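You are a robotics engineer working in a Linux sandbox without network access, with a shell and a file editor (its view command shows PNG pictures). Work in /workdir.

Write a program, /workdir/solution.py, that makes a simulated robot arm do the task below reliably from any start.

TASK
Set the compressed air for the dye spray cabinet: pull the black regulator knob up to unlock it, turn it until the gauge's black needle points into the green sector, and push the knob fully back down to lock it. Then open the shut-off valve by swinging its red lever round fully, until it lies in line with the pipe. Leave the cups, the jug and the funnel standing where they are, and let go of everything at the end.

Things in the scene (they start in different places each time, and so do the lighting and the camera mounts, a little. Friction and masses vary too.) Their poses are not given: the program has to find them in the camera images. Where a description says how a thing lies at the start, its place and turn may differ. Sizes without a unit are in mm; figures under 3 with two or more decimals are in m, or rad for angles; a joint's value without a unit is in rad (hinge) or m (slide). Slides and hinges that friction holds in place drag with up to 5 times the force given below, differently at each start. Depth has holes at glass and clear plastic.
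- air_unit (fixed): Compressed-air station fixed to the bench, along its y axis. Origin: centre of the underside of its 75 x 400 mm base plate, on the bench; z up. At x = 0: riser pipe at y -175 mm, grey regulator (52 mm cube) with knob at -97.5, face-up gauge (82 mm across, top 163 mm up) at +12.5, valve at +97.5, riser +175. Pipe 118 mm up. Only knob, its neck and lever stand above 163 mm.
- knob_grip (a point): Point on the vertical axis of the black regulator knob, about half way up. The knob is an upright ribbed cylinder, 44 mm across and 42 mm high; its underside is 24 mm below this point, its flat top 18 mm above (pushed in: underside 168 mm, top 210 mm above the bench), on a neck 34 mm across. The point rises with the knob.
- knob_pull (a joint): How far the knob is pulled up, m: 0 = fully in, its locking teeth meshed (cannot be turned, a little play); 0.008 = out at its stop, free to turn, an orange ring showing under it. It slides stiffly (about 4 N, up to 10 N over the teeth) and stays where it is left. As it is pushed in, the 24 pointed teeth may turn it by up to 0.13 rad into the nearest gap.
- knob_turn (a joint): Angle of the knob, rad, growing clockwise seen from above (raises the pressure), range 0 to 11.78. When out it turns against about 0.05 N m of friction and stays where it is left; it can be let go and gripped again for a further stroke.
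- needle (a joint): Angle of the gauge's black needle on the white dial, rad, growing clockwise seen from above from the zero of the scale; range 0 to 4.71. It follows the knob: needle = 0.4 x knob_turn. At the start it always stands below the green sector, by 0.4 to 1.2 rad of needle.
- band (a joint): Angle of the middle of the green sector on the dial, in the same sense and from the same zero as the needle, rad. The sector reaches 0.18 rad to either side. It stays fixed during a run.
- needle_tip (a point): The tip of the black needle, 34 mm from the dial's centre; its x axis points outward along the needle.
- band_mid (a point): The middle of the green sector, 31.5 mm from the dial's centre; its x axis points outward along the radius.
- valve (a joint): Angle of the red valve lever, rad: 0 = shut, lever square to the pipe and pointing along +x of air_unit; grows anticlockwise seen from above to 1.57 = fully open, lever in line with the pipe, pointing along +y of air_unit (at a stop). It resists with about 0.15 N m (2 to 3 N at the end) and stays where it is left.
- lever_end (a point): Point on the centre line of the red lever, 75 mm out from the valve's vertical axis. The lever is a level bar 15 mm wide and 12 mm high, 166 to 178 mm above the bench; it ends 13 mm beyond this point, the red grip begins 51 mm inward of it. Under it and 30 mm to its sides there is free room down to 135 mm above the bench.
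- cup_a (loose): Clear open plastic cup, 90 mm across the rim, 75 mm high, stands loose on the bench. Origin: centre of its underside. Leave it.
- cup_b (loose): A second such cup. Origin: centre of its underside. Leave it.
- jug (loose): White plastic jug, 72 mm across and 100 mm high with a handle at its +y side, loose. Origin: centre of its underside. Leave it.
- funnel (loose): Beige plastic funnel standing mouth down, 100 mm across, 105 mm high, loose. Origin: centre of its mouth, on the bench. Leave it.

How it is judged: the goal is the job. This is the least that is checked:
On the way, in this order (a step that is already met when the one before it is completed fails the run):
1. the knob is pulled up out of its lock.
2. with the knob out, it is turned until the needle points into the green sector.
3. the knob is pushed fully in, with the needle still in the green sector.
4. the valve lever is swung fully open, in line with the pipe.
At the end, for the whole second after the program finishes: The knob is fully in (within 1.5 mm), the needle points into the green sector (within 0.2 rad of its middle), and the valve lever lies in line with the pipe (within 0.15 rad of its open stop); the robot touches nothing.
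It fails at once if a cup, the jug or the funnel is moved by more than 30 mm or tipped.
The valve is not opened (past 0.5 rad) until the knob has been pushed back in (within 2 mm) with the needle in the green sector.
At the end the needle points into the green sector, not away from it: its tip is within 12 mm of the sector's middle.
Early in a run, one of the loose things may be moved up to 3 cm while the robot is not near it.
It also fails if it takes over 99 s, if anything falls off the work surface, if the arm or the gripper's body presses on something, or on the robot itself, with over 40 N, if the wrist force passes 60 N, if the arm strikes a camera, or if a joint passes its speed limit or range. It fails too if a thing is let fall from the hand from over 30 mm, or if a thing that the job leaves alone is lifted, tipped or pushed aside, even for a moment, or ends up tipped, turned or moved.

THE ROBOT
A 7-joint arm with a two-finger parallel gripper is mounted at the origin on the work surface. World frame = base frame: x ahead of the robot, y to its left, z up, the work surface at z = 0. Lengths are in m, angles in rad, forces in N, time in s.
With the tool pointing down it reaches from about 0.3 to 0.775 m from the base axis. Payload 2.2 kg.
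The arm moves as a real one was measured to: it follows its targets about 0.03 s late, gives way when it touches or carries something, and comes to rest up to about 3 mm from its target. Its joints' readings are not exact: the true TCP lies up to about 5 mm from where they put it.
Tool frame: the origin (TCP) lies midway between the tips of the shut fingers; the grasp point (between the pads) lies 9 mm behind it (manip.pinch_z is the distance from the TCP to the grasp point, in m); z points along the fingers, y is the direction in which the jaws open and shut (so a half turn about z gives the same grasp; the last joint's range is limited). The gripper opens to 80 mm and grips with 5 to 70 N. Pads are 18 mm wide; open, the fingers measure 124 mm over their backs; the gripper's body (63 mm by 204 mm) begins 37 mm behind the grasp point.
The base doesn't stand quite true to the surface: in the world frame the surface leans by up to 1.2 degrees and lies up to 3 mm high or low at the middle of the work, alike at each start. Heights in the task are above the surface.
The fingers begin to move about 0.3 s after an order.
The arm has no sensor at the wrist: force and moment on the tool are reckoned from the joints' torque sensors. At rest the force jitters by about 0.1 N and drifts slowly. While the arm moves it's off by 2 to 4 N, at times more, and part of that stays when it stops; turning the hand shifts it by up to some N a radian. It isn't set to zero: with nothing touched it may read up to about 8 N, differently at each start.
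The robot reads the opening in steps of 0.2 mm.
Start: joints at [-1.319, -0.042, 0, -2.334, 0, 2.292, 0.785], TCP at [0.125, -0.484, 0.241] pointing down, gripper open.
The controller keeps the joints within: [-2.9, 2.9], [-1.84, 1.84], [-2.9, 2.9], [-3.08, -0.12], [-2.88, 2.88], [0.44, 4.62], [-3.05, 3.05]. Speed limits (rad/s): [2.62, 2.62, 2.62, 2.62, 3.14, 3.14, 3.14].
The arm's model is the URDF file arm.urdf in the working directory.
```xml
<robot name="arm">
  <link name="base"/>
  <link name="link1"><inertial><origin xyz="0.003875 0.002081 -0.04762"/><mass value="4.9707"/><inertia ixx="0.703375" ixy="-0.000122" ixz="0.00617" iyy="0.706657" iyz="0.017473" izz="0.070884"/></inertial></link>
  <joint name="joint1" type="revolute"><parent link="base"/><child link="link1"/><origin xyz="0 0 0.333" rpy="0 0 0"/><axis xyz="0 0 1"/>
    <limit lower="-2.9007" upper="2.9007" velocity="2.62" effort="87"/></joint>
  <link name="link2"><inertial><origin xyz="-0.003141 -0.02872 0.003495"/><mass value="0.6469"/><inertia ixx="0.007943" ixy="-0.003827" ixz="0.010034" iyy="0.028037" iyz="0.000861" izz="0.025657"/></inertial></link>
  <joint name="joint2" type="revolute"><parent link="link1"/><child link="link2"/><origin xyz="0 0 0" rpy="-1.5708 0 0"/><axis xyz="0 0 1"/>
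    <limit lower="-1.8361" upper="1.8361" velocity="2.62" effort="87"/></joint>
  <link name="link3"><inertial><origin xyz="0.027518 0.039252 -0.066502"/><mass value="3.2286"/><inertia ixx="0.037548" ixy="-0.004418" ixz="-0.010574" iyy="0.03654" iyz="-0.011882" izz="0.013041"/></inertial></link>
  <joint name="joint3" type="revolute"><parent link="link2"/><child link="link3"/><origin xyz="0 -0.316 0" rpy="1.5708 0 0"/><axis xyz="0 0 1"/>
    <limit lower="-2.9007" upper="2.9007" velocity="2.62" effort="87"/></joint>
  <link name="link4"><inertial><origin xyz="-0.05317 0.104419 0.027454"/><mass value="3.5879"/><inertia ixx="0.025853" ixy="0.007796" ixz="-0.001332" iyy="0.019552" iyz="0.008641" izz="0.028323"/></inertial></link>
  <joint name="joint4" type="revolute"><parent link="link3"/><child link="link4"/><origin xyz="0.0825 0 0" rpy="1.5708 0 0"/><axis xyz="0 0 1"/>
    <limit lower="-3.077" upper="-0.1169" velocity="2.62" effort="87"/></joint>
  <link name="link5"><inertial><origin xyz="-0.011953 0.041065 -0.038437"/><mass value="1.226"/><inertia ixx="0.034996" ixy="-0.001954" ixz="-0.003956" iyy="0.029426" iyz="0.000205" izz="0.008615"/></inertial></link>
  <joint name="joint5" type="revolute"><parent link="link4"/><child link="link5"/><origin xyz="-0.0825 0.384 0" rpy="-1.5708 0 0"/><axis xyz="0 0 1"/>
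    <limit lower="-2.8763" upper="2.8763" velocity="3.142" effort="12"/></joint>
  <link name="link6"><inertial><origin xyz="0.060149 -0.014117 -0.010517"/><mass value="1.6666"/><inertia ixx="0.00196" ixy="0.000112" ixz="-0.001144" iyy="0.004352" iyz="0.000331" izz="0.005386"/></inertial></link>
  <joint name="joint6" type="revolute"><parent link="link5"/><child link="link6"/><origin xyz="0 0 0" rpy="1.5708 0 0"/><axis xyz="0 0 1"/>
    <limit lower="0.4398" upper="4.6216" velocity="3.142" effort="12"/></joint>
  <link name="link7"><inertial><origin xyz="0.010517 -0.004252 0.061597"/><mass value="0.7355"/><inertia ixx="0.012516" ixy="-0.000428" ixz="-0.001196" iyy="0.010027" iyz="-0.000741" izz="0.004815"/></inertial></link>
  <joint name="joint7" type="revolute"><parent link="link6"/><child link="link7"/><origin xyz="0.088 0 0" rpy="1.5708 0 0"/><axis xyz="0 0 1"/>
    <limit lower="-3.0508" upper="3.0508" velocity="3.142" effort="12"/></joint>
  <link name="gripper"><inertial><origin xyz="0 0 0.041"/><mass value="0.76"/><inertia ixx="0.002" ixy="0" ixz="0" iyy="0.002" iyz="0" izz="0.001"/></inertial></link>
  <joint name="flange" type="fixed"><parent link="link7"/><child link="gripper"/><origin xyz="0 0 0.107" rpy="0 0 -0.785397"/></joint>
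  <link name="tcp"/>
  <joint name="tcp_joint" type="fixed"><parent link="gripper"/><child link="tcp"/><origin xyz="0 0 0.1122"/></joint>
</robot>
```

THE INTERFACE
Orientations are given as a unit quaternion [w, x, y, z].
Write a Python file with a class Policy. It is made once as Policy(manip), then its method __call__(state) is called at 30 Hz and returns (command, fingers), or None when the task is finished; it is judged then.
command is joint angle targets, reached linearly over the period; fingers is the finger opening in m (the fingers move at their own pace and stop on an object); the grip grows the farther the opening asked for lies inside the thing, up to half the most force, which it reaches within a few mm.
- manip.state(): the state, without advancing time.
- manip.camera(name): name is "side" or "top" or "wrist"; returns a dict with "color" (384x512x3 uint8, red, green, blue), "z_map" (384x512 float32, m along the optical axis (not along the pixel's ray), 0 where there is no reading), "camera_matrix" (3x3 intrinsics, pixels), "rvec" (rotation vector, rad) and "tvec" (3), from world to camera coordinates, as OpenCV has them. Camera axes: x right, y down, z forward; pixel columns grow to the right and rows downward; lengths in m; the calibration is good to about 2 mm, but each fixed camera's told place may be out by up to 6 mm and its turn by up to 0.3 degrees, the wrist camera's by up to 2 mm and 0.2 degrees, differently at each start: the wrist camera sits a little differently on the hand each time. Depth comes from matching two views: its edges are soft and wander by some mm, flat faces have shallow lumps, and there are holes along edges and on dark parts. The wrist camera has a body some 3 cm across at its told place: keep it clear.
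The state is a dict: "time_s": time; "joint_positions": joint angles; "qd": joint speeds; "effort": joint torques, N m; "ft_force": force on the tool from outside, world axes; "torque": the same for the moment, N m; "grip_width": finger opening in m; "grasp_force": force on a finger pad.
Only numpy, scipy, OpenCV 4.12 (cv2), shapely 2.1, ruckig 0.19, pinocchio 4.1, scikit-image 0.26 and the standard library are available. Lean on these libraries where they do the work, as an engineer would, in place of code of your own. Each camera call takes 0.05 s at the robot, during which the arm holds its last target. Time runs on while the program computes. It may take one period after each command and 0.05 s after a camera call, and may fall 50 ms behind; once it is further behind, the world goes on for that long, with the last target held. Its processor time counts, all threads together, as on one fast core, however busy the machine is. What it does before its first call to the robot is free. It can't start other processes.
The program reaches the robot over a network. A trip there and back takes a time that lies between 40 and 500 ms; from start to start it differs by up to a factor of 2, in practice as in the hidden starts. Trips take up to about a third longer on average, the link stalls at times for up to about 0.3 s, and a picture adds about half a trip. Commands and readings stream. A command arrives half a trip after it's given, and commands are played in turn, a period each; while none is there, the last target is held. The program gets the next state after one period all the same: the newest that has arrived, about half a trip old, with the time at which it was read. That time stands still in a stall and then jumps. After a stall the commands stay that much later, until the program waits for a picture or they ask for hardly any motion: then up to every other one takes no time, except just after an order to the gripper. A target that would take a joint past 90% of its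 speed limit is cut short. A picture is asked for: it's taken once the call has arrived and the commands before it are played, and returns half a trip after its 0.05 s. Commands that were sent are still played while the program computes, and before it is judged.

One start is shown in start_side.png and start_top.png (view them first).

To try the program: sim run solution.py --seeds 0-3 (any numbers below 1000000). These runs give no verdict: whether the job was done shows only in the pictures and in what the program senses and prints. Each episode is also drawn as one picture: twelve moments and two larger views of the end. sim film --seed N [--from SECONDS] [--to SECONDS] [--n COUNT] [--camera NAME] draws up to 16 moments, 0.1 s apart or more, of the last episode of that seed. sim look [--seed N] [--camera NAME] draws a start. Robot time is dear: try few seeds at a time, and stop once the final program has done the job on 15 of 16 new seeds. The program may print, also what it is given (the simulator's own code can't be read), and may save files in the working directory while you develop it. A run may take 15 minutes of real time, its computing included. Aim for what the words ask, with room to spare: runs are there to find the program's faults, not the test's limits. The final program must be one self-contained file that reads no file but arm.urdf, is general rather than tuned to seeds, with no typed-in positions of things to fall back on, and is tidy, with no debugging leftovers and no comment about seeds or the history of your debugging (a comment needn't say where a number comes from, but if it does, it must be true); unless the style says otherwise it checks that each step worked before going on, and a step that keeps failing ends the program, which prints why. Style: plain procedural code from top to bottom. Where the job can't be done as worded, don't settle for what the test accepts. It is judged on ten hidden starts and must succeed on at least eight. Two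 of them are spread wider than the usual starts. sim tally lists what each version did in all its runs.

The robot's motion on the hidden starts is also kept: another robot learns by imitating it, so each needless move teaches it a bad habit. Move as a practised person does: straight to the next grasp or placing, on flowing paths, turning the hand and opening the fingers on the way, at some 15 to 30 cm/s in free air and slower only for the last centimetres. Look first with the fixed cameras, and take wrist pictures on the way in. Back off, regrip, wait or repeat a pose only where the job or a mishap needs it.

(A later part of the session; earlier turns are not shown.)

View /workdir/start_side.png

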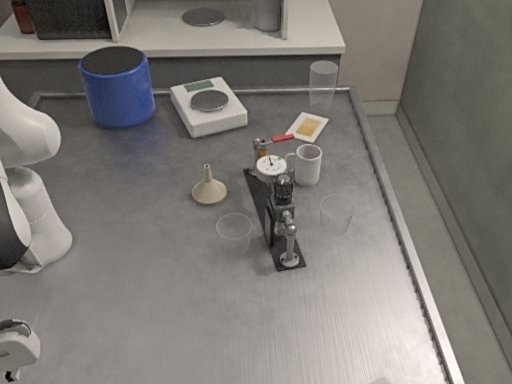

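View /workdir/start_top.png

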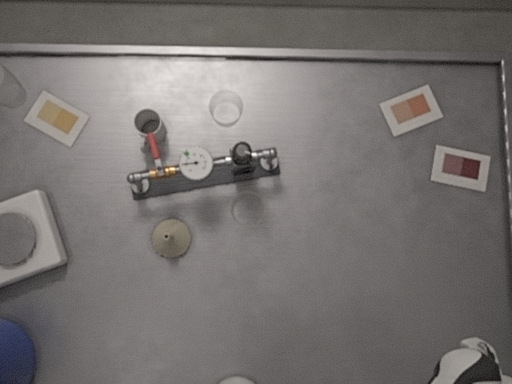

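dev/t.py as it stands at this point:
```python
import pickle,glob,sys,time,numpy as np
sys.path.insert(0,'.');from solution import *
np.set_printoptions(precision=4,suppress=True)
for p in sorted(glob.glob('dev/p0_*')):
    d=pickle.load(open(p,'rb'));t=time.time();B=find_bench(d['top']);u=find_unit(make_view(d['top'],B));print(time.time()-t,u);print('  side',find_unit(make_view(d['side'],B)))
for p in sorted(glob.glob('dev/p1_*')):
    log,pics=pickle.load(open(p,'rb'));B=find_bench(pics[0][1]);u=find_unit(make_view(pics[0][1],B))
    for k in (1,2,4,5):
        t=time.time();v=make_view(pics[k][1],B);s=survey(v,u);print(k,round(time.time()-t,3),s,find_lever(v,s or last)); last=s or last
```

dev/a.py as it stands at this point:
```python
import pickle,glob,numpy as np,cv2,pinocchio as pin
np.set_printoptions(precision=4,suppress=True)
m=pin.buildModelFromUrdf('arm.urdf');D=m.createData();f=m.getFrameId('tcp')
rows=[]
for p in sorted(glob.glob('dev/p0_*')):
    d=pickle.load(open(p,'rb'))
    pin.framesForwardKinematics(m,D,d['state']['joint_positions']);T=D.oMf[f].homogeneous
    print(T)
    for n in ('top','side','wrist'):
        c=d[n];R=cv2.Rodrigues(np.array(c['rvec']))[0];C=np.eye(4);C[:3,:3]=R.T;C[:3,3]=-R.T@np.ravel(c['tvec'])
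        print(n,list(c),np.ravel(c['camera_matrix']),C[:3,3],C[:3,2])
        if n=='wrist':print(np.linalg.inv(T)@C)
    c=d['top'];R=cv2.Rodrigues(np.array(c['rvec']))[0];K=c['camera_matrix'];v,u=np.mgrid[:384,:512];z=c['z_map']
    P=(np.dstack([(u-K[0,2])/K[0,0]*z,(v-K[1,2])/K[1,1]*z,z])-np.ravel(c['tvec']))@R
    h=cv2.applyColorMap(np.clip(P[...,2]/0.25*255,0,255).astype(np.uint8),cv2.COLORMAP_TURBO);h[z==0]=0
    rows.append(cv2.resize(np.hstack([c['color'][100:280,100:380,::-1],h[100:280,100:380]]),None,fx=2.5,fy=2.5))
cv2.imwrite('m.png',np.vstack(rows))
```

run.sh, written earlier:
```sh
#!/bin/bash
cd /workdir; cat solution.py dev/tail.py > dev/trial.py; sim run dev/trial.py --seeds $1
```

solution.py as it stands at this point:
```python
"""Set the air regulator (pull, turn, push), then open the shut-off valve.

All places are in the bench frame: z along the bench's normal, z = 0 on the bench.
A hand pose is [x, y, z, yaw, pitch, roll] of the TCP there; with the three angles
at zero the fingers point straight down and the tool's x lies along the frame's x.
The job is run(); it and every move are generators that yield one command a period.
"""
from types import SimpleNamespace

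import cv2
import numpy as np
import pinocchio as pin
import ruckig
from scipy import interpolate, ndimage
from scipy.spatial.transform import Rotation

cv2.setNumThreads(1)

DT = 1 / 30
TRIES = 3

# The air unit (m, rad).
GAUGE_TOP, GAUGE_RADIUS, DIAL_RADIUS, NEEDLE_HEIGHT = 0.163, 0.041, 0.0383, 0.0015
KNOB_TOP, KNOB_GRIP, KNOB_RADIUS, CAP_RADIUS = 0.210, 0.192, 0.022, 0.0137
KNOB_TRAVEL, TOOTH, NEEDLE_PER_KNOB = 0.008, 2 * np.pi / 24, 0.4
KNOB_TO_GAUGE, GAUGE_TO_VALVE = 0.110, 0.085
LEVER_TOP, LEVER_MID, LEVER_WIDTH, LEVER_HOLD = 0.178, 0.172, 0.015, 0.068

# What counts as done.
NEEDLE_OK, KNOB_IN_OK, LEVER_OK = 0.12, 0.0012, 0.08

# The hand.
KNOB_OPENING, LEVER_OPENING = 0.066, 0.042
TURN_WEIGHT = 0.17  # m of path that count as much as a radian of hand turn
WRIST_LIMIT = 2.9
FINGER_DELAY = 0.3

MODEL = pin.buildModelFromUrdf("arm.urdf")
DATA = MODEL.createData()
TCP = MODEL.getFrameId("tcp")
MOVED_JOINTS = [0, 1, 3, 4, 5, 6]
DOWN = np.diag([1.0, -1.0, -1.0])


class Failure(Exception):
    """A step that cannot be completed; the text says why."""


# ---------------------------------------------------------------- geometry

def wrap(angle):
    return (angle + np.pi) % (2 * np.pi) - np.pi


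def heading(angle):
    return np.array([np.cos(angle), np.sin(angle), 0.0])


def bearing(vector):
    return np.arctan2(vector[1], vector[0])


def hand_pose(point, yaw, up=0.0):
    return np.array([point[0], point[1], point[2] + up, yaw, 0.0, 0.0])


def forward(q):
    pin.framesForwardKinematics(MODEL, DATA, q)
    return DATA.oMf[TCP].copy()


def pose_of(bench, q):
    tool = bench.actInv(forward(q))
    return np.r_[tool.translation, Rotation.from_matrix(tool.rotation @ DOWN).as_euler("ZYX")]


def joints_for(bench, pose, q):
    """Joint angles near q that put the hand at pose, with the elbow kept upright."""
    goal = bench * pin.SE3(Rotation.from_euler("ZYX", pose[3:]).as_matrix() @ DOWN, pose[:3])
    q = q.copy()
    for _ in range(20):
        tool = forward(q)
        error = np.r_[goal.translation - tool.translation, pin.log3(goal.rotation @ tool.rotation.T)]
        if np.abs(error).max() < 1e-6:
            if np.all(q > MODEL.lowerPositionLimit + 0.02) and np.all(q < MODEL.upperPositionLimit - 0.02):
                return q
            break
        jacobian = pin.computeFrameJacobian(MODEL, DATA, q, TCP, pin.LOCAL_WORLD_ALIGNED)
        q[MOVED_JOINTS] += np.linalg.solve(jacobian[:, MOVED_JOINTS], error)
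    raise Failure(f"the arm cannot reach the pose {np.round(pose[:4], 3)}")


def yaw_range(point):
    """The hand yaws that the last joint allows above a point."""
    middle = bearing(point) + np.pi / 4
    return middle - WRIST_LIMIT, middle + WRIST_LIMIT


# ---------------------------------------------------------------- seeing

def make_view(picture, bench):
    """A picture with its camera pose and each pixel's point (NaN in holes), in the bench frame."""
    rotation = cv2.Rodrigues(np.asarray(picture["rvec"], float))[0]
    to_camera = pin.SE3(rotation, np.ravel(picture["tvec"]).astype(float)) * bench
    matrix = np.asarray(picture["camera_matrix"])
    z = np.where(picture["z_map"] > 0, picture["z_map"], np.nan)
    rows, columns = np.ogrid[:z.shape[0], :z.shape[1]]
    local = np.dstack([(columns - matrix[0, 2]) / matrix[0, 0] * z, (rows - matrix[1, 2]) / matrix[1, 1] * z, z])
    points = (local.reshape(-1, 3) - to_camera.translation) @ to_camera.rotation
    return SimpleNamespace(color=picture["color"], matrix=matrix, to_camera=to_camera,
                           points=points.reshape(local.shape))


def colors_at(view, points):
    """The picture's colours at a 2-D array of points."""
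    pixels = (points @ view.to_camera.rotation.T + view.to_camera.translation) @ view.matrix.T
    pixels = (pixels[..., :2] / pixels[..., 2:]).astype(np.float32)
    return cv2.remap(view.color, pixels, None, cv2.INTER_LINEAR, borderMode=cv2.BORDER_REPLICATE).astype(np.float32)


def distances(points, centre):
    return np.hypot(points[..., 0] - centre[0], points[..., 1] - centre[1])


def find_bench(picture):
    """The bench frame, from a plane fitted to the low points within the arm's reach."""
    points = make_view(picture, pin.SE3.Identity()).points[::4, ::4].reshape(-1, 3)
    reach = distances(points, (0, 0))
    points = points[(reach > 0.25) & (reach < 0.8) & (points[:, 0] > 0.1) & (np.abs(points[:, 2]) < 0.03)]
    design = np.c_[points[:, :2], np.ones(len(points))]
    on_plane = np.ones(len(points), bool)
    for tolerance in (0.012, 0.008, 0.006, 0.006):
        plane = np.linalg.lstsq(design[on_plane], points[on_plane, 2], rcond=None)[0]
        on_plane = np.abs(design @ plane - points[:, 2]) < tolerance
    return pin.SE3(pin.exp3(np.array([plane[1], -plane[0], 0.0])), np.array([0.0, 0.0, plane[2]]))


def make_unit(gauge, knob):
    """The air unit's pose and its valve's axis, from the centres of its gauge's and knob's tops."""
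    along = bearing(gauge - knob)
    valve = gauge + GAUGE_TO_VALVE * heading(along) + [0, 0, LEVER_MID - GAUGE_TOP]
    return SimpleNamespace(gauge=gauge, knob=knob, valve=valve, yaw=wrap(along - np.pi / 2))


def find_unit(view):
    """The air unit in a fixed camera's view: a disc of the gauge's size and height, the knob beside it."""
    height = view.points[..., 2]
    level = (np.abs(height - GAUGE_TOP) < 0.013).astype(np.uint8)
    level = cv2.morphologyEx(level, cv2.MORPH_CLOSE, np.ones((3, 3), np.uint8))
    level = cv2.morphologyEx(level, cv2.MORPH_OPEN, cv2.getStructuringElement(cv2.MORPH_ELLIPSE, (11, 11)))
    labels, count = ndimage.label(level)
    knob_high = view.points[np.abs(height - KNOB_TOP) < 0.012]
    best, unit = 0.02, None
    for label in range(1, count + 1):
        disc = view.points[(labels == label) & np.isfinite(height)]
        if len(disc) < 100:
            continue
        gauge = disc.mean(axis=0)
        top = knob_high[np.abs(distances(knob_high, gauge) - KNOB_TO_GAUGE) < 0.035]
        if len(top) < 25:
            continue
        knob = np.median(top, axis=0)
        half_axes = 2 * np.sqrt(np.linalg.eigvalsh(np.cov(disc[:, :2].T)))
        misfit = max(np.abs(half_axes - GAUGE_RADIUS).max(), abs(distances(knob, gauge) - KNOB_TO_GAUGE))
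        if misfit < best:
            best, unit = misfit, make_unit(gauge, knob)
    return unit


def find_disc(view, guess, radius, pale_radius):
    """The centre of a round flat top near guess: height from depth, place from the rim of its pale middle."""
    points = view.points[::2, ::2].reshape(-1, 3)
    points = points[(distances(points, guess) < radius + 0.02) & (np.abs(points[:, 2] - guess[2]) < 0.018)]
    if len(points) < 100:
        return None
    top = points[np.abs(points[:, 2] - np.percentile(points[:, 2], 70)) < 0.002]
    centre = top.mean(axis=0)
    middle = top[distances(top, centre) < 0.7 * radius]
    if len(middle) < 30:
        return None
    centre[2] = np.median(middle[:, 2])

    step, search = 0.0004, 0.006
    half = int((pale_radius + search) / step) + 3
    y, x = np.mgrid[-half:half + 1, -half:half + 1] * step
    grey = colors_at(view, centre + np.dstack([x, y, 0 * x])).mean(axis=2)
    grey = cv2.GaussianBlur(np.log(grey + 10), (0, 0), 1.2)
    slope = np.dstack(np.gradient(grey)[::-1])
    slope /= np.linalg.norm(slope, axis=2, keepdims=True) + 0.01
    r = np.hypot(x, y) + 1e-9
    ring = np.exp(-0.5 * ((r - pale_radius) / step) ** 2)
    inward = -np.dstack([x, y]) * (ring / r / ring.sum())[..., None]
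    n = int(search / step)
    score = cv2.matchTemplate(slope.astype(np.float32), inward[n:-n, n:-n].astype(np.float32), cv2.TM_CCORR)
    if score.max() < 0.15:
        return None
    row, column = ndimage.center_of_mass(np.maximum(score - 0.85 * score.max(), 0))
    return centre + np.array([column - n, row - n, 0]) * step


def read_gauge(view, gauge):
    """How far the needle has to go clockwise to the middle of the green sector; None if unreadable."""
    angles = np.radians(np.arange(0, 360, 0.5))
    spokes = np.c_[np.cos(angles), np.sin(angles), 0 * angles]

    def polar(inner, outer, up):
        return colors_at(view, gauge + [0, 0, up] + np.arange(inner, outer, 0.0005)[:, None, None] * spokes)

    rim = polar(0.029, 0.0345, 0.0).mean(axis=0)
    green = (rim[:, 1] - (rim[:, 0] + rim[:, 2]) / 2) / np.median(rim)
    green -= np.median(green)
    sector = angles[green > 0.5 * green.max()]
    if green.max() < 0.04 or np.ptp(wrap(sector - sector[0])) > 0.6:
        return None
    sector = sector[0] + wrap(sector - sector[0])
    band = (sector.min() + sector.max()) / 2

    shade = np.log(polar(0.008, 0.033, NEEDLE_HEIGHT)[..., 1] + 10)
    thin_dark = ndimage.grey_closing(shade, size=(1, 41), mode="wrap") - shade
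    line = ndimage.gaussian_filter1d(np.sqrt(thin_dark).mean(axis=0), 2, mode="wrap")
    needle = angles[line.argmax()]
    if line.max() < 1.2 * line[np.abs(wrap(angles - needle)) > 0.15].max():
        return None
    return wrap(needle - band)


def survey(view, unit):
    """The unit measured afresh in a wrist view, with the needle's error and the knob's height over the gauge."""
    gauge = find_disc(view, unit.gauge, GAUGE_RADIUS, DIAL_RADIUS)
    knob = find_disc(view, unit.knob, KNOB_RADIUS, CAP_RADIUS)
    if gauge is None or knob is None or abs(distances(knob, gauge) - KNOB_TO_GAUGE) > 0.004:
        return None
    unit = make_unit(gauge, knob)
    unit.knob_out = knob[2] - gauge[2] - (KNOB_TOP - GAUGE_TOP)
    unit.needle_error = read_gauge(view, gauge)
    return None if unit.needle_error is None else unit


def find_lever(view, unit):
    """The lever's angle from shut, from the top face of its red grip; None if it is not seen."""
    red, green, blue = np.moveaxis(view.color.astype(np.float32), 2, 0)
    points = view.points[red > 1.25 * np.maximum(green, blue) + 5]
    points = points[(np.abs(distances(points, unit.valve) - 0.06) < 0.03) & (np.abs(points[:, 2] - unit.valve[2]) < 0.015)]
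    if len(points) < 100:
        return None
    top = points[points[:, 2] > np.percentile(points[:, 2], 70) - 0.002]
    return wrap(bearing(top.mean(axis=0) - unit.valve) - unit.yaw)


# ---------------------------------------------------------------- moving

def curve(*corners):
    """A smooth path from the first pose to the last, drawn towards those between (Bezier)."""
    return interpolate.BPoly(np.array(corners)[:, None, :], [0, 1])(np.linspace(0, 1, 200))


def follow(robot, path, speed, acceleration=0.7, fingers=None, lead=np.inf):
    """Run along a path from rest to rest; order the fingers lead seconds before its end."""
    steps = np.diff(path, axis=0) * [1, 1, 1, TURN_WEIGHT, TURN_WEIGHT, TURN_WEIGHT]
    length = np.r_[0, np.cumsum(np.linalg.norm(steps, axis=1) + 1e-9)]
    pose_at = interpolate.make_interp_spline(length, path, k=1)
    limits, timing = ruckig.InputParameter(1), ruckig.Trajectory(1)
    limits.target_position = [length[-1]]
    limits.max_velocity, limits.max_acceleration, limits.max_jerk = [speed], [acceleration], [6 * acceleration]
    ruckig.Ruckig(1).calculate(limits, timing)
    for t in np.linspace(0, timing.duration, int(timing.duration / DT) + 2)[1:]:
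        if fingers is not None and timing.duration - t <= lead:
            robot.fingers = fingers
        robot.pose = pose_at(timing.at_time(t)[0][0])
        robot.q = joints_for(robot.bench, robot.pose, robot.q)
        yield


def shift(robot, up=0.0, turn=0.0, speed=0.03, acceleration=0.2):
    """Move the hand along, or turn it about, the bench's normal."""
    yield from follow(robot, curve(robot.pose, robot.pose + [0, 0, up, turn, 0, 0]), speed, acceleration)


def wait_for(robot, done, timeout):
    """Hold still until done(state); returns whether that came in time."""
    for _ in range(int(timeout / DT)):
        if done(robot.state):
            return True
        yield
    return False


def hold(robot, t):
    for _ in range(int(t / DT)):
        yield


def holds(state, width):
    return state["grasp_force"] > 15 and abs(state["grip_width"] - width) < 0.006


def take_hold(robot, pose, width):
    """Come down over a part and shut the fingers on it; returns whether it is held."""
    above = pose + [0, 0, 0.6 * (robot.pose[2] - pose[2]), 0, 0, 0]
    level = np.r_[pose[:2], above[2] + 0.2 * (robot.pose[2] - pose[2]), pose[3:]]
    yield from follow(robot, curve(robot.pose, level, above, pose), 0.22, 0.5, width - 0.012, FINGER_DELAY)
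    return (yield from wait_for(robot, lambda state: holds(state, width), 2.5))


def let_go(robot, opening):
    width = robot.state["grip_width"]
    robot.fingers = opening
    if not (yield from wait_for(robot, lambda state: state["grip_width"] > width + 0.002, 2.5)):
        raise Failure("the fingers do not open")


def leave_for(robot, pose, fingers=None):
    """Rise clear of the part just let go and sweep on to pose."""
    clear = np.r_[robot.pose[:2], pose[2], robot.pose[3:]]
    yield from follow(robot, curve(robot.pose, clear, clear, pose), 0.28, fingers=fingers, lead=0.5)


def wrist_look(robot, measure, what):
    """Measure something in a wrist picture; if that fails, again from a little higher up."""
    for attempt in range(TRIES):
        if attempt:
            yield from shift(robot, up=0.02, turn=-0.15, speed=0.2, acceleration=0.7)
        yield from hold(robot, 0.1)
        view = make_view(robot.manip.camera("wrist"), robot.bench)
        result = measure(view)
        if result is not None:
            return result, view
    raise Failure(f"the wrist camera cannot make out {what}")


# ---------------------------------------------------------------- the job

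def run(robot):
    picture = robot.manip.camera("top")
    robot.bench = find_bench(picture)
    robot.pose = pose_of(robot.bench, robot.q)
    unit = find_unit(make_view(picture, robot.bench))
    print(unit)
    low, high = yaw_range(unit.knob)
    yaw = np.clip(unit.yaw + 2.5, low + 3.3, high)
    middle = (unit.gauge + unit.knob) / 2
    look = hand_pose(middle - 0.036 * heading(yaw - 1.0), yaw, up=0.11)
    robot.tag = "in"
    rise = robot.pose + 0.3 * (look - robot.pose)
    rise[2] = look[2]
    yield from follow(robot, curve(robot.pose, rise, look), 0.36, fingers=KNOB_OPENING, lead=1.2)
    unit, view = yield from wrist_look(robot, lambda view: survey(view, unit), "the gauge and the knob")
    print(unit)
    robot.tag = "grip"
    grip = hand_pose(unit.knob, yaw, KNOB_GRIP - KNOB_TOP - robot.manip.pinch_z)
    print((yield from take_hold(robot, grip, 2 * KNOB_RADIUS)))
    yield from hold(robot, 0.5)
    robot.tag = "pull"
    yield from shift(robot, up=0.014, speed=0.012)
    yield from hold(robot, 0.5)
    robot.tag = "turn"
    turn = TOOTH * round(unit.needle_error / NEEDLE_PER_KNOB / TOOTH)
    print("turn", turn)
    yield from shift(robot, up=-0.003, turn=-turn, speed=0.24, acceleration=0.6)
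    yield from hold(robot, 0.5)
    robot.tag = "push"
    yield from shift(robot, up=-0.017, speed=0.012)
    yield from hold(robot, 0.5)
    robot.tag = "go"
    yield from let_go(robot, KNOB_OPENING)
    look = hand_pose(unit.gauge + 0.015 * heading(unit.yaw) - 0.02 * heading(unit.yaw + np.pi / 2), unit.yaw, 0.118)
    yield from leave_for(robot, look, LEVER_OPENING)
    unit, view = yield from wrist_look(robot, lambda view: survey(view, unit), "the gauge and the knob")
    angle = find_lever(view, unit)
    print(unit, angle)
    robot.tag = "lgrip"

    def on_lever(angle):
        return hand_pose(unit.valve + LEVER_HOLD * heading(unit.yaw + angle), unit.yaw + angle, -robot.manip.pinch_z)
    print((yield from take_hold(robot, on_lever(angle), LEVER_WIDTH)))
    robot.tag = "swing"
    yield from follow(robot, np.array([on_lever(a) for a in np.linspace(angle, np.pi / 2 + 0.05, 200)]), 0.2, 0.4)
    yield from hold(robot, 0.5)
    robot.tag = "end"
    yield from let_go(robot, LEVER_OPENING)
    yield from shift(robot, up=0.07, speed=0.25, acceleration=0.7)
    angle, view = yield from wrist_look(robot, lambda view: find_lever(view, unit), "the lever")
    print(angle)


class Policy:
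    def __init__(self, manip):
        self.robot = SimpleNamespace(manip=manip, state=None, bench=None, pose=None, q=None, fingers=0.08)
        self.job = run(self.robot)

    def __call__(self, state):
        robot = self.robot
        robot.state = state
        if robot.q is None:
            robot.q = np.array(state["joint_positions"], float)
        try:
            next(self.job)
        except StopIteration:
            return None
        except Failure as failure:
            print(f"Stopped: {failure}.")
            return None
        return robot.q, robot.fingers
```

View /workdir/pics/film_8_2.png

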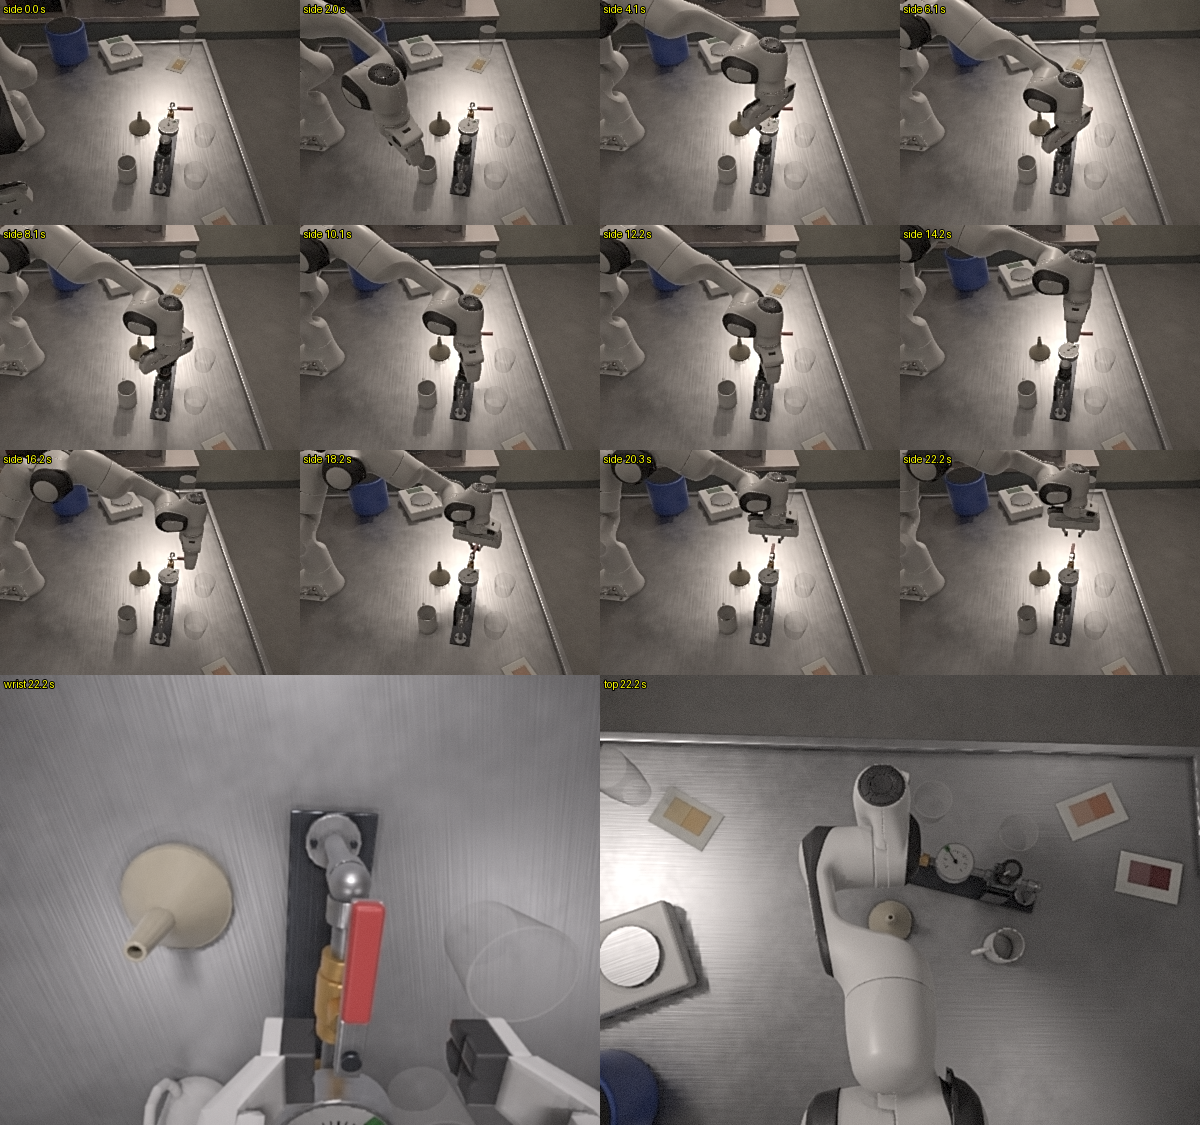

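```bash
cd /workdir; cat > dev/g.py <<'E'
import pickle,glob,sys,numpy as np
sys.path.insert(0,'.');from solution import *
files=sys.argv[1:] or sorted(glob.glob('dev/logs/*'))
tiles=[]
for p in files:
    log,pics,B=pickle.load(open(p,'rb'));B=pin.SE3(B);u=find_unit(make_view(pics[0][1],B))
    for n,c,st in [x for x in pics if x[0]=='wrist'][:2]:
        v=make_view(c,B);s=survey(v,u)
        if s is None: print(p,'fail');s=u;s.needle_error=9
        u=s
        y,x=np.mgrid[220:-220:-1,-220:220]*.0002
        o=np.ascontiguousarray(colors_at(v,s.gauge+np.dstack([x,y,0*x]))[...,::-1]);o=np.clip(o*200/np.median(o[150:290,150:290]),0,255).astype(np.uint8)
        for r in (.0045,.025,DIAL_RADIUS):cv2.circle(o,(220,220),int(r/.0002),(0,0,255),1,cv2.LINE_AA)
        cv2.putText(o,'%s %.3f'%(p[-10:-4],s.needle_error),(2,14),0,.5,(0,255,255));tiles.append(o)
        d=distances(v.points,s.gauge);print(p,'hub h',(np.nanmedian(v.points[d<.003][:,2])-s.gauge[2])*1e3, s.needle_error)
while len(tiles)%4:tiles.append(0*tiles[0])
cv2.imwrite('m.png',np.vstack([np.hstack(tiles[i:i+4]) for i in range(0,len(tiles),4)]))
E
python3 dev/g.py
```

View /workdir/m.png

```text
dev/logs/r_157870.pkl hub h 2.5256878718558085 0.8203047484373349
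dev/logs/r_157870.pkl hub h 2.640385035241416 -0.021816615649929094
dev/logs/r_84930.pkl hub h 2.005308372247855 0.8028514559173914
dev/logs/r_84930.pkl hub h 2.235958385750303 -0.08290313946973082
```

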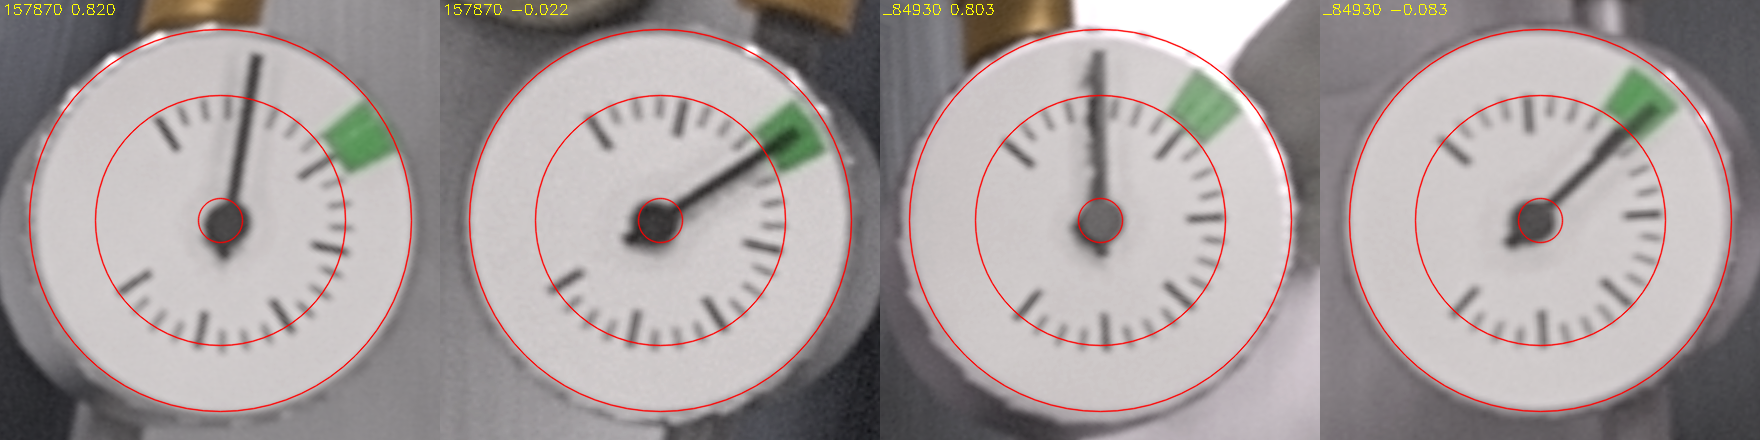

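```bash
cd /workdir; python3 - <<'E'
s=open('solution.py').read()
a=s.index('def find_disc');b=s.index('def read_gauge')
s=s[:a]+'''def find_top(view, guess, radius):
    """The rough centre and the height of a round flat top near guess, from depth; None if there is none."""
    points = view.points[::2, ::2].reshape(-1, 3)
    points = points[(distances(points, guess) < radius + 0.025) & (np.abs(points[:, 2] - guess[2]) < 0.018)]
    if len(points) < 100:
        return None
    top = points[np.abs(points[:, 2] - np.percentile(points[:, 2], 75)) < 0.002]
    centre = top.mean(axis=0)
    middle = top[distances(top, centre) < 0.7 * radius]
    return np.r_[centre[:2], np.median(middle[:, 2])] if len(middle) >= 30 else None


def face_on(view, centre, radius):
    """The log brightness of the level square round centre as seen from straight above, and its x and y."""
    half = int((radius + SEARCH * PIXEL) / PIXEL)
    y, x = np.mgrid[-half:half + 1, -half:half + 1] * PIXEL
    return np.log(colors_at(view, centre + np.dstack([x, y, 0 * x])).mean(axis=2) + 10), x, y


def best_match(image, pattern):
    """The offset at which a pattern drawn about the middle of a face-on image fits that image best."""
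    inner = pattern[SEARCH:-SEARCH, SEARCH:-SEARCH]
    score = cv2.matchTemplate(image.astype(np.float32), inner.astype(np.float32), cv2.TM_CCORR)
    row, column = ndimage.center_of_mass(np.maximum(score - score.max() + 0.12 * np.ptp(score), 0))
    return np.array([column - SEARCH, row - SEARCH, 0]) * PIXEL


def centre_on_cap(view, knob):
    """The centre of the knob's top, from the rim of its paler cap."""
    shade, x, y = face_on(view, knob, CAP_RADIUS + 0.002)
    slope = np.dstack(np.gradient(ndimage.gaussian_filter(shade, 1.2))[::-1])
    slope /= np.linalg.norm(slope, axis=2, keepdims=True) + 0.01
    r = np.hypot(x, y) + 1e-9
    ring = np.exp(-0.5 * ((r - CAP_RADIUS) / PIXEL) ** 2)
    return knob + best_match(slope, -np.dstack([x, y]) * (ring / r)[..., None])


def centre_on_scale(view, gauge):
    """The centre of the dial, from its ring of scale marks."""
    shade, x, y = face_on(view, gauge, SCALE_RADIUS + 0.005)
    marks = np.sqrt(ndimage.grey_closing(shade, size=(7, 7)) - shade)
    across = (np.hypot(x, y) - SCALE_RADIUS) / 0.0012
    return gauge + best_match(marks, np.exp(-0.5 * across ** 2))


'''+s[b:]
s=s.replace('''    gauge = find_disc(view, unit.gauge, GAUGE_RADIUS, DIAL_RADIUS)
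    knob = find_disc(view, unit.knob, KNOB_RADIUS, CAP_RADIUS)
    if gauge is None or knob is None or abs(distances(knob, gauge) - KNOB_TO_GAUGE) > 0.004:
        return None
''','''    gauge, knob = find_top(view, unit.gauge, GAUGE_RADIUS), find_top(view, unit.knob, KNOB_RADIUS)
    if gauge is None or knob is None:
        return None
    gauge, knob = centre_on_scale(view, gauge), centre_on_cap(view, knob)
    if abs(distances(knob, gauge) - KNOB_TO_GAUGE) > 0.004:
        return None
''')
s=s.replace("DIAL_RADIUS, NEEDLE_HEIGHT = 0.163, 0.041, 0.0383, 0.0015","SCALE_RADIUS, NEEDLE_HEIGHT = 0.163, 0.041, 0.0235, 0.0015")
s=s.replace("MODEL = pin","PIXEL, SEARCH = 0.0004, 15  # m a pixel of a face-on image; pixels searched to each side in it\n\nMODEL = pin")
open('solution.py','w').write(s)
E
sed -i 's/DIAL_RADIUS/.037/' dev/g.py; python3 dev/g.py; python3 dev/t.py | tail -8
```

View /workdir/m.png

```text
dev/logs/r_157870.pkl hub h 2.4819598283826183 0.8203047484373349
dev/logs/r_157870.pkl hub h 2.5869041533652934 -0.013089969389957545
dev/logs/r_84930.pkl hub h 2.176785080662075 0.7810348402674623
dev/logs/r_84930.pkl hub h 2.2075094225550984 -0.09162978572970237
1 0.015 namespace(gauge=array([ 0.6153, -0.1132,  0.1612]), knob=array([ 0.5918, -0.2211,  0.2078]), valve=array([ 0.6334, -0.0301,  0.1702]), yaw=np.float64(-0.21426955837963213), knob_out=np.float64(-0.0003923831637020203), needle_error=np.float64(0.8203047484373349)) None
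2 0.014 namespace(gauge=array([ 0.6153, -0.1132,  0.1613]), knob=array([ 0.5918, -0.2211,  0.2078]), valve=array([ 0.6333, -0.0301,  0.1703]), yaw=np.float64(-0.2137293923945771), knob_out=np.float64(-0.00048803467857294613), needle_error=np.float64(0.8203047484373349)) None
4 0.011 namespace(gauge=array([ 0.6095, -0.113 ,  0.1606]), knob=array([ 0.5859, -0.2209,  0.2076]), valve=array([ 0.6277, -0.03  ,  0.1696]), yaw=np.float64(-0.21564676328021726), knob_out=np.float64(-3.2748564817441927e-06), needle_error=np.float64(0.8203047484373349)) 0.11481643024644139
5 0.004 None 0.1287798179507118
1 0.012 namespace(gauge=array([0.4902, 0.0501, 0.1623]), knob=array([ 0.4979, -0.0598,  0.2087]), valve=array([0.4843, 0.1349, 0.1713]), yaw=np.float64(0.07001019848386214), knob_out=np.float64(-0.0005156801584017545), needle_error=np.float64(0.7810348402674623)) None
2 0.011 namespace(gauge=array([0.4903, 0.0501, 0.1622]), knob=array([ 0.4979, -0.0598,  0.2088]), valve=array([0.4845, 0.1349, 0.1712]), yaw=np.float64(0.06892436349033382), knob_out=np.float64(-0.0004647890385276465), needle_error=np.float64(0.7810348402674623)) None
4 0.013 namespace(gauge=array([0.4889, 0.0492, 0.1622]), knob=array([ 0.4963, -0.0608,  0.2085]), valve=array([0.4831, 0.134 , 0.1712]), yaw=np.float64(0.0676149528520118), knob_out=np.float64(-0.0006710571289815503), needle_error=np.float64(0.7504915783575616)) 0.10017414025506444
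5 0.004 None 0.12079538774892917
```

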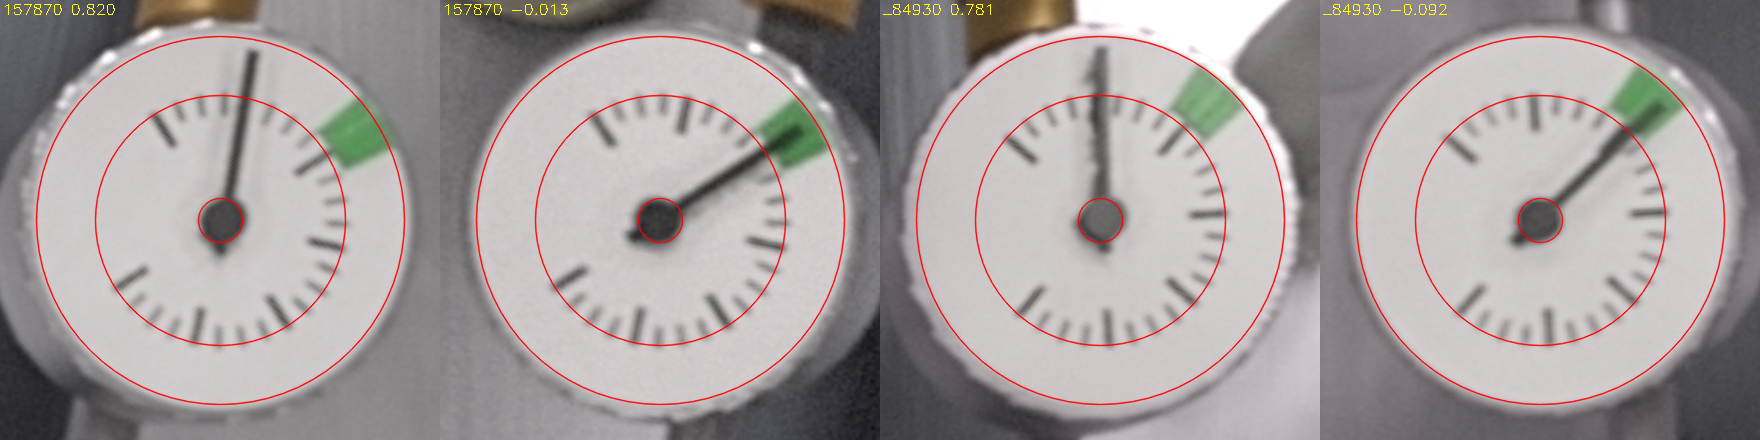

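```bash
cd /workdir; python3 - <<'E'
s=open('solution.py').read()
a=s.index('# ---------------------------------------------------------------- moving');b=s.index('class Policy')
s=s[:a]+'''# ---------------------------------------------------------------- moving

def curve(*corners):
    """A smooth path from the first pose to the last, drawn towards those between (Bezier)."""
    return interpolate.BPoly(np.array(corners)[:, None, :], [0, 1])(np.linspace(0, 1, 200))


def measured(robot):
    return pose_of(robot.bench, robot.state["joint_positions"])


def force_since(robot, rest):
    return np.linalg.norm(robot.state["ft_force"] - rest["ft_force"])


def follow(robot, path, speed, acceleration=0.7, fingers=None, lead=np.inf, until=None):
    """Run along a path from rest to rest.

    The fingers are ordered lead seconds before its end. Once until() holds, the hand brakes short of the end.
    """
    steps = np.diff(path, axis=0) * [1, 1, 1, TURN_WEIGHT, TURN_WEIGHT, TURN_WEIGHT]
    length = np.r_[0, np.cumsum(np.linalg.norm(steps, axis=1) + 1e-9)]
    pose_at = interpolate.make_interp_spline(length, path, k=1)
    timer, goal, now = ruckig.Ruckig(1, DT), ruckig.InputParameter(1), ruckig.OutputParameter(1)
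    goal.target_position = [length[-1]]
    goal.max_velocity, goal.max_acceleration, goal.max_jerk = [speed], [acceleration], [8 * acceleration]
    moving = True
    while moving:
        if until is not None and until():
            goal.control_interface = ruckig.ControlInterface.Velocity
        moving = timer.update(goal, now) == ruckig.Result.Working
        now.pass_to_input(goal)
        if fingers is not None and now.trajectory.duration - now.time <= lead:
            robot.fingers = fingers
        robot.pose = pose_at(np.clip(now.new_position[0], 0, length[-1]))
        robot.q = joints_for(robot.bench, robot.pose, robot.q)
        yield


def wait_for(done, timeout):
    """Hold still until done(); returns whether that came in time."""
    for _ in range(int(timeout / DT)):
        if done():
            return True
        yield
    return done()


def take_hold(robot, pose, width):
    """Come down over a part and shut the fingers on it; returns whether it is held."""
    def held():
        return robot.state["grasp_force"] > 15 and abs(robot.state["grip_width"] - width) < 0.006

    above = with_height(pose, 0.25 * pose[2] + 0.75 * robot.pose[2])
    yield from follow(robot, curve(robot.pose, above, pose), 0.24, 0.55, fingers=width - 0.012, lead=0.48)
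    return (yield from wait_for(held, 2.5))


def let_go(robot, opening, slack_pose=None):
    """Open the fingers; meanwhile ease the target back to slack_pose, so that the arm does not spring."""
    width = robot.state["grip_width"]
    robot.fingers = opening
    if slack_pose is not None:
        yield from follow(robot, curve(robot.pose, slack_pose), 0.08, 0.8)
    if not (yield from wait_for(lambda: robot.state["grip_width"] > min(width + 0.001, opening - 0.002), 2.5)):
        raise Failure("the fingers do not open")


def wrist_look(robot, measure, what):
    """Measure something in a wrist picture; if that fails, again from a slightly different pose."""
    for attempt in range(TRIES):
        if attempt:
            yield from follow(robot, curve(robot.pose, robot.pose + [0, 0, 0.02, -0.15, 0, 0]), 0.2)
        view = make_view(robot.manip.camera("wrist"), robot.bench)
        result = measure(view)
        if result is not None:
            return result
    raise Failure(f"the wrist camera cannot make out {what}")


# ---------------------------------------------------------------- the job

def locate_unit(robot):
    """Find the bench and, roughly, the air unit with the fixed cameras."""
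    for name in ("top", "side", "top"):
        picture = robot.manip.camera(name)
        robot.bench = find_bench(picture)
        unit = find_unit(make_view(picture, robot.bench))
        if unit is not None:
            return unit
    raise Failure("the fixed cameras do not show the air unit")


def go_over_knob(robot, unit):
    """Sweep to above the knob, the hand wound back for the turn and both knob and gauge in its view."""
    low, high = yaw_range(unit.knob)
    yaw = np.clip(unit.yaw + 2.5, low + LONGEST_TURN, high)
    look = hand_pose((unit.gauge + unit.knob) / 2 - 0.036 * heading(yaw - 1.0), yaw, up=0.11)
    rise = with_height(0.7 * robot.pose + 0.3 * look, look[2])
    yield from follow(robot, curve(robot.pose, rise, look), 0.36, fingers=KNOB_OPENING, lead=1.2)


def go_over_gauge(robot, unit):
    """Rise off the knob to where, half way to the lever, the wrist camera sees knob, gauge and lever."""
    place = unit.gauge + 0.015 * heading(unit.yaw) - 0.02 * heading(unit.yaw + np.pi / 2)
    look = hand_pose(place, unit.yaw, up=0.118)
    yield from follow(robot, curve(robot.pose, with_height(robot.pose, look[2]), look), 0.28)


def slide_knob(robot, stop, direction, rest):
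    """Pull (direction 1) or push (-1) the held knob to the stop at that hand height; returns whether it got there.

    The arm gives way under the knob's drag, so the target runs on past the stop until the hand has all but
    arrived; the commands then still under way press the knob home.
    """
    def arrived():
        return direction * (stop - measured(robot)[2]) < 0.0012

    beyond = with_height(robot.pose, stop + direction * ARM_GIVE)
    yield from follow(robot, curve(robot.pose, beyond), 0.025, 0.4,
                      until=lambda: arrived() or force_since(robot, rest) > FORCE_LIMIT)
    return (yield from wait_for(arrived, 0.8))


def turn_knob(robot, turn, height):
    """Turn the held knob clockwise, easing the pull off to that hand height; returns whether it turned freely."""
    moment = robot.state["torque"][2]
    turned = with_height(robot.pose, height) - [0, 0, 0, turn, 0, 0]
    yield from follow(robot, curve(robot.pose, turned), 0.25,
                      until=lambda: abs(robot.state["torque"][2] - moment) > MOMENT_LIMIT)
    return abs(robot.pose[3] - turned[3]) < 0.01


def work_knob(robot, unit):
    """Grip the knob, pull it out, turn it, push it in and let go; returns what went wrong, or None.

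    It is turned by a whole number of teeth, so that they mesh again as it is pushed in.
    """
    turn = TOOTH * round(unit.needle_error / NEEDLE_PER_KNOB / TOOTH)
    low, high = yaw_range(unit.knob)
    yaw = np.clip(robot.pose[3], low + max(turn, 0), high + min(turn, 0))
    grip = hand_pose(unit.knob, yaw, up=KNOB_GRIP - KNOB_TOP - robot.manip.pinch_z)
    rest = robot.state
    if not (yield from take_hold(robot, grip, 2 * KNOB_RADIUS)):
        yield from let_go(robot, KNOB_OPENING)
        return "the fingers did not get hold of the knob"

    trouble = None
    locked = measured(robot)[2] - (unit.knob_out if unit.knob_out > KNOB_IN_OK else 0)
    if turn:
        if not (yield from slide_knob(robot, locked + KNOB_TRAVEL, 1, rest)):
            trouble = "the knob does not come up out of its lock"
        elif not (yield from turn_knob(robot, turn, locked + KNOB_TRAVEL + 0.002)):
            trouble = "the knob does not turn"
        locked = max(locked, measured(robot)[2] - KNOB_TRAVEL)  # the pads may have slid up the knob
    if not (yield from slide_knob(robot, locked, -1, rest)):
        trouble = trouble or "the knob does not go back in"
    yield from let_go(robot, KNOB_OPENING, np.r_[measured(robot)[:2], locked - 0.001, robot.pose[3:]])
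    return trouble


def swing_lever(robot, unit, angle):
    """Grip the lever, swing it from that angle against its open stop, let go and rise."""
    def on_lever(at):
        return hand_pose(unit.valve + LEVER_HOLD * heading(unit.yaw + at), unit.yaw + at, up=-robot.manip.pinch_z)

    robot.fingers = LEVER_OPENING
    rest = robot.state
    if (yield from take_hold(robot, on_lever(angle), LEVER_WIDTH)):
        arc = np.array([on_lever(at) for at in np.linspace(angle, LEVER_OPEN + LEVER_OVERSWING, 200)])
        yield from follow(robot, arc, 0.22, 0.45, until=lambda: force_since(robot, rest) > FORCE_LIMIT)
    yield from let_go(robot, LEVER_OPENING)
    yield from follow(robot, curve(robot.pose, with_height(robot.pose, robot.pose[2] + 0.07)), 0.25)


def run(robot):
    unit = locate_unit(robot)
    robot.pose = pose_of(robot.bench, robot.q)
    yield from go_over_knob(robot, unit)
    unit = yield from wrist_look(robot, lambda view: survey(view, unit), "the gauge and the knob")
    print(f"The needle stands {unit.needle_error:.3f} rad below the middle of the green sector.")

    for _ in range(TRIES):
        trouble = yield from work_knob(robot, unit)
        yield from go_over_gauge(robot, unit)
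        unit = yield from wrist_look(robot, lambda view: survey(view, unit), "the gauge and the knob")
        result = f"the needle is {unit.needle_error:.3f} rad off and the knob {1000 * unit.knob_out:.1f} mm out"
        if trouble:
            result = f"{trouble}; {result}"
        print(f"Regulator: {result}.")
        if abs(unit.needle_error) < NEEDLE_OK and unit.knob_out < KNOB_IN_OK:
            break
    else:
        raise Failure(f"the regulator cannot be set, so the valve stays shut: {result}")

    angle = unit.lever
    if angle is None:
        angle = yield from wrist_look(robot, lambda view: find_lever(view, unit), "the lever")
    for _ in range(TRIES):
        yield from swing_lever(robot, unit, angle)
        angle = yield from wrist_look(robot, lambda view: find_lever(view, unit), "the lever")
        print(f"Valve: the lever is {LEVER_OPEN - angle:.3f} rad short of the pipe's line.")
        if LEVER_OPEN - angle < LEVER_OK:
            break
    else:
        raise Failure("the valve lever does not swing fully open")
    print("Done.")


'''+s[b:]
s=s.replace('''def forward(q):''','''def with_height(pose, z):
    return np.r_[pose[:2], z, pose[3:]]


def forward(q):''')
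s=s.replace('''    unit.needle_error = read_gauge(view, gauge)
''','''    unit.needle_error = read_gauge(view, gauge)
    unit.lever = find_lever(view, unit)
''')
s=s.replace("with the needle's error and the knob's height over the gauge","with the needle's error, the knob's pull and the lever's angle")
s=s.replace("LEVER_TOP, LEVER_MID, LEVER_WIDTH, LEVER_HOLD = 0.178, 0.172, 0.015, 0.068","LEVER_MID, LEVER_WIDTH, LEVER_OPEN = 0.172, 0.015, np.pi / 2")
s=s.replace('''WRIST_LIMIT = 2.9
FINGER_DELAY = 0.3
''','''WRIST_LIMIT, LONGEST_TURN = 2.9, 3.3
LEVER_HOLD, LEVER_OVERSWING = 0.068, 0.06  # m out from the valve's axis; rad past the open stop
ARM_GIVE = 0.017  # the farthest a target may run past a stop of the knob
FORCE_LIMIT, MOMENT_LIMIT = 33.0, 0.8  # N and N m at which a stroke is broken off
''')
s=s.replace("0.12, 0.0012, 0.08","0.12, 0.001, 0.08").replace("0.0235, 0.0015","0.0235, 0.001")
a=s.index('def find_lever');b=s.index('# ---------------------------------------------------------------- moving');c=s.index('def survey')
s=s[:c]+s[a:b]+s[c:a]+s[b:]
open('solution.py','w').write(s)
t=open('dev/tail.py').read()
t+='''
def _tag(name):
    f=globals()[name]
    def g(robot,*a,**k):
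        robot.tag=name[:5]; r=yield from f(robot,*a,**k); return r
    globals()[name]=g
for _n in 'take_hold let_go go_over_knob go_over_gauge slide_knob turn_knob'.split(): _tag(_n)
'''
open('dev/tail.py','w').write(t)
E
mkdir -p dev/old; mv dev/logs/* dev/old; dev/run.sh 3-6
```

```text
seed 3: ran (17.17 s)
  peaks (forces smoothed over 0.04 s; joint_speed as a share of its limit): {'wrist_N': 26.76, 'joint_speed': 0.5}
  printed:
    The needle stands 0.764 rad below the middle of the green sector.
    Regulator: the needle is 0.017 rad off and the knob -0.7 mm out.
    Valve: the lever is 0.026 rad short of the pipe's line.
    Done.
    dev/logs/r_84930.pkl end t 15.5167
seed 4: ran (17.67 s)
  peaks (forces smoothed over 0.04 s; joint_speed as a share of its limit): {'wrist_N': 26.72, 'joint_speed': 0.53}
  printed:
    The needle stands 0.559 rad below the middle of the green sector.
    Regulator: the needle is 0.070 rad off and the knob -0.4 mm out.
    Valve: the lever is 0.015 rad short of the pipe's line.
    Done.
    dev/logs/r_81926.pkl end t 15.9667
seed 5: ran (17.21 s)
  peaks (forces smoothed over 0.04 s; joint_speed as a share of its limit): {'wrist_N': 18.5, 'joint_speed': 0.47}
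  printed:
    The needle stands 0.820 rad below the middle of the green sector.
    Regulator: the knob does not turn; the needle is 0.009 rad off and the knob -0.1 mm out.
    Valve: the lever is -0.008 rad short of the pipe's line.
    Done.
    dev/logs/r_37319.pkl end t 15.525
seed 6: ran (17.39 s)
  peaks (forces smoothed over 0.04 s; joint_speed as a share of its limit): {'wrist_N': 25.86, 'joint_speed': 0.47}
  printed:
    The needle stands 0.794 rad below the middle of the green sector.
    Regulator: the needle is -0.017 rad off and the knob -0.6 mm out.
    Valve: the lever is 0.033 rad short of the pipe's line.
    Done.
    dev/logs/r_155106.pkl end t 15.7417
seed 3 drawn, picture: /workdir/pics/film_12_3.png
seed 4 drawn, picture: /workdir/pics/film_12_4.png
seed 5 drawn, picture: /workdir/pics/film_12_5.png
seed 6 drawn, picture: /workdir/pics/film_12_6.png
4 run
```

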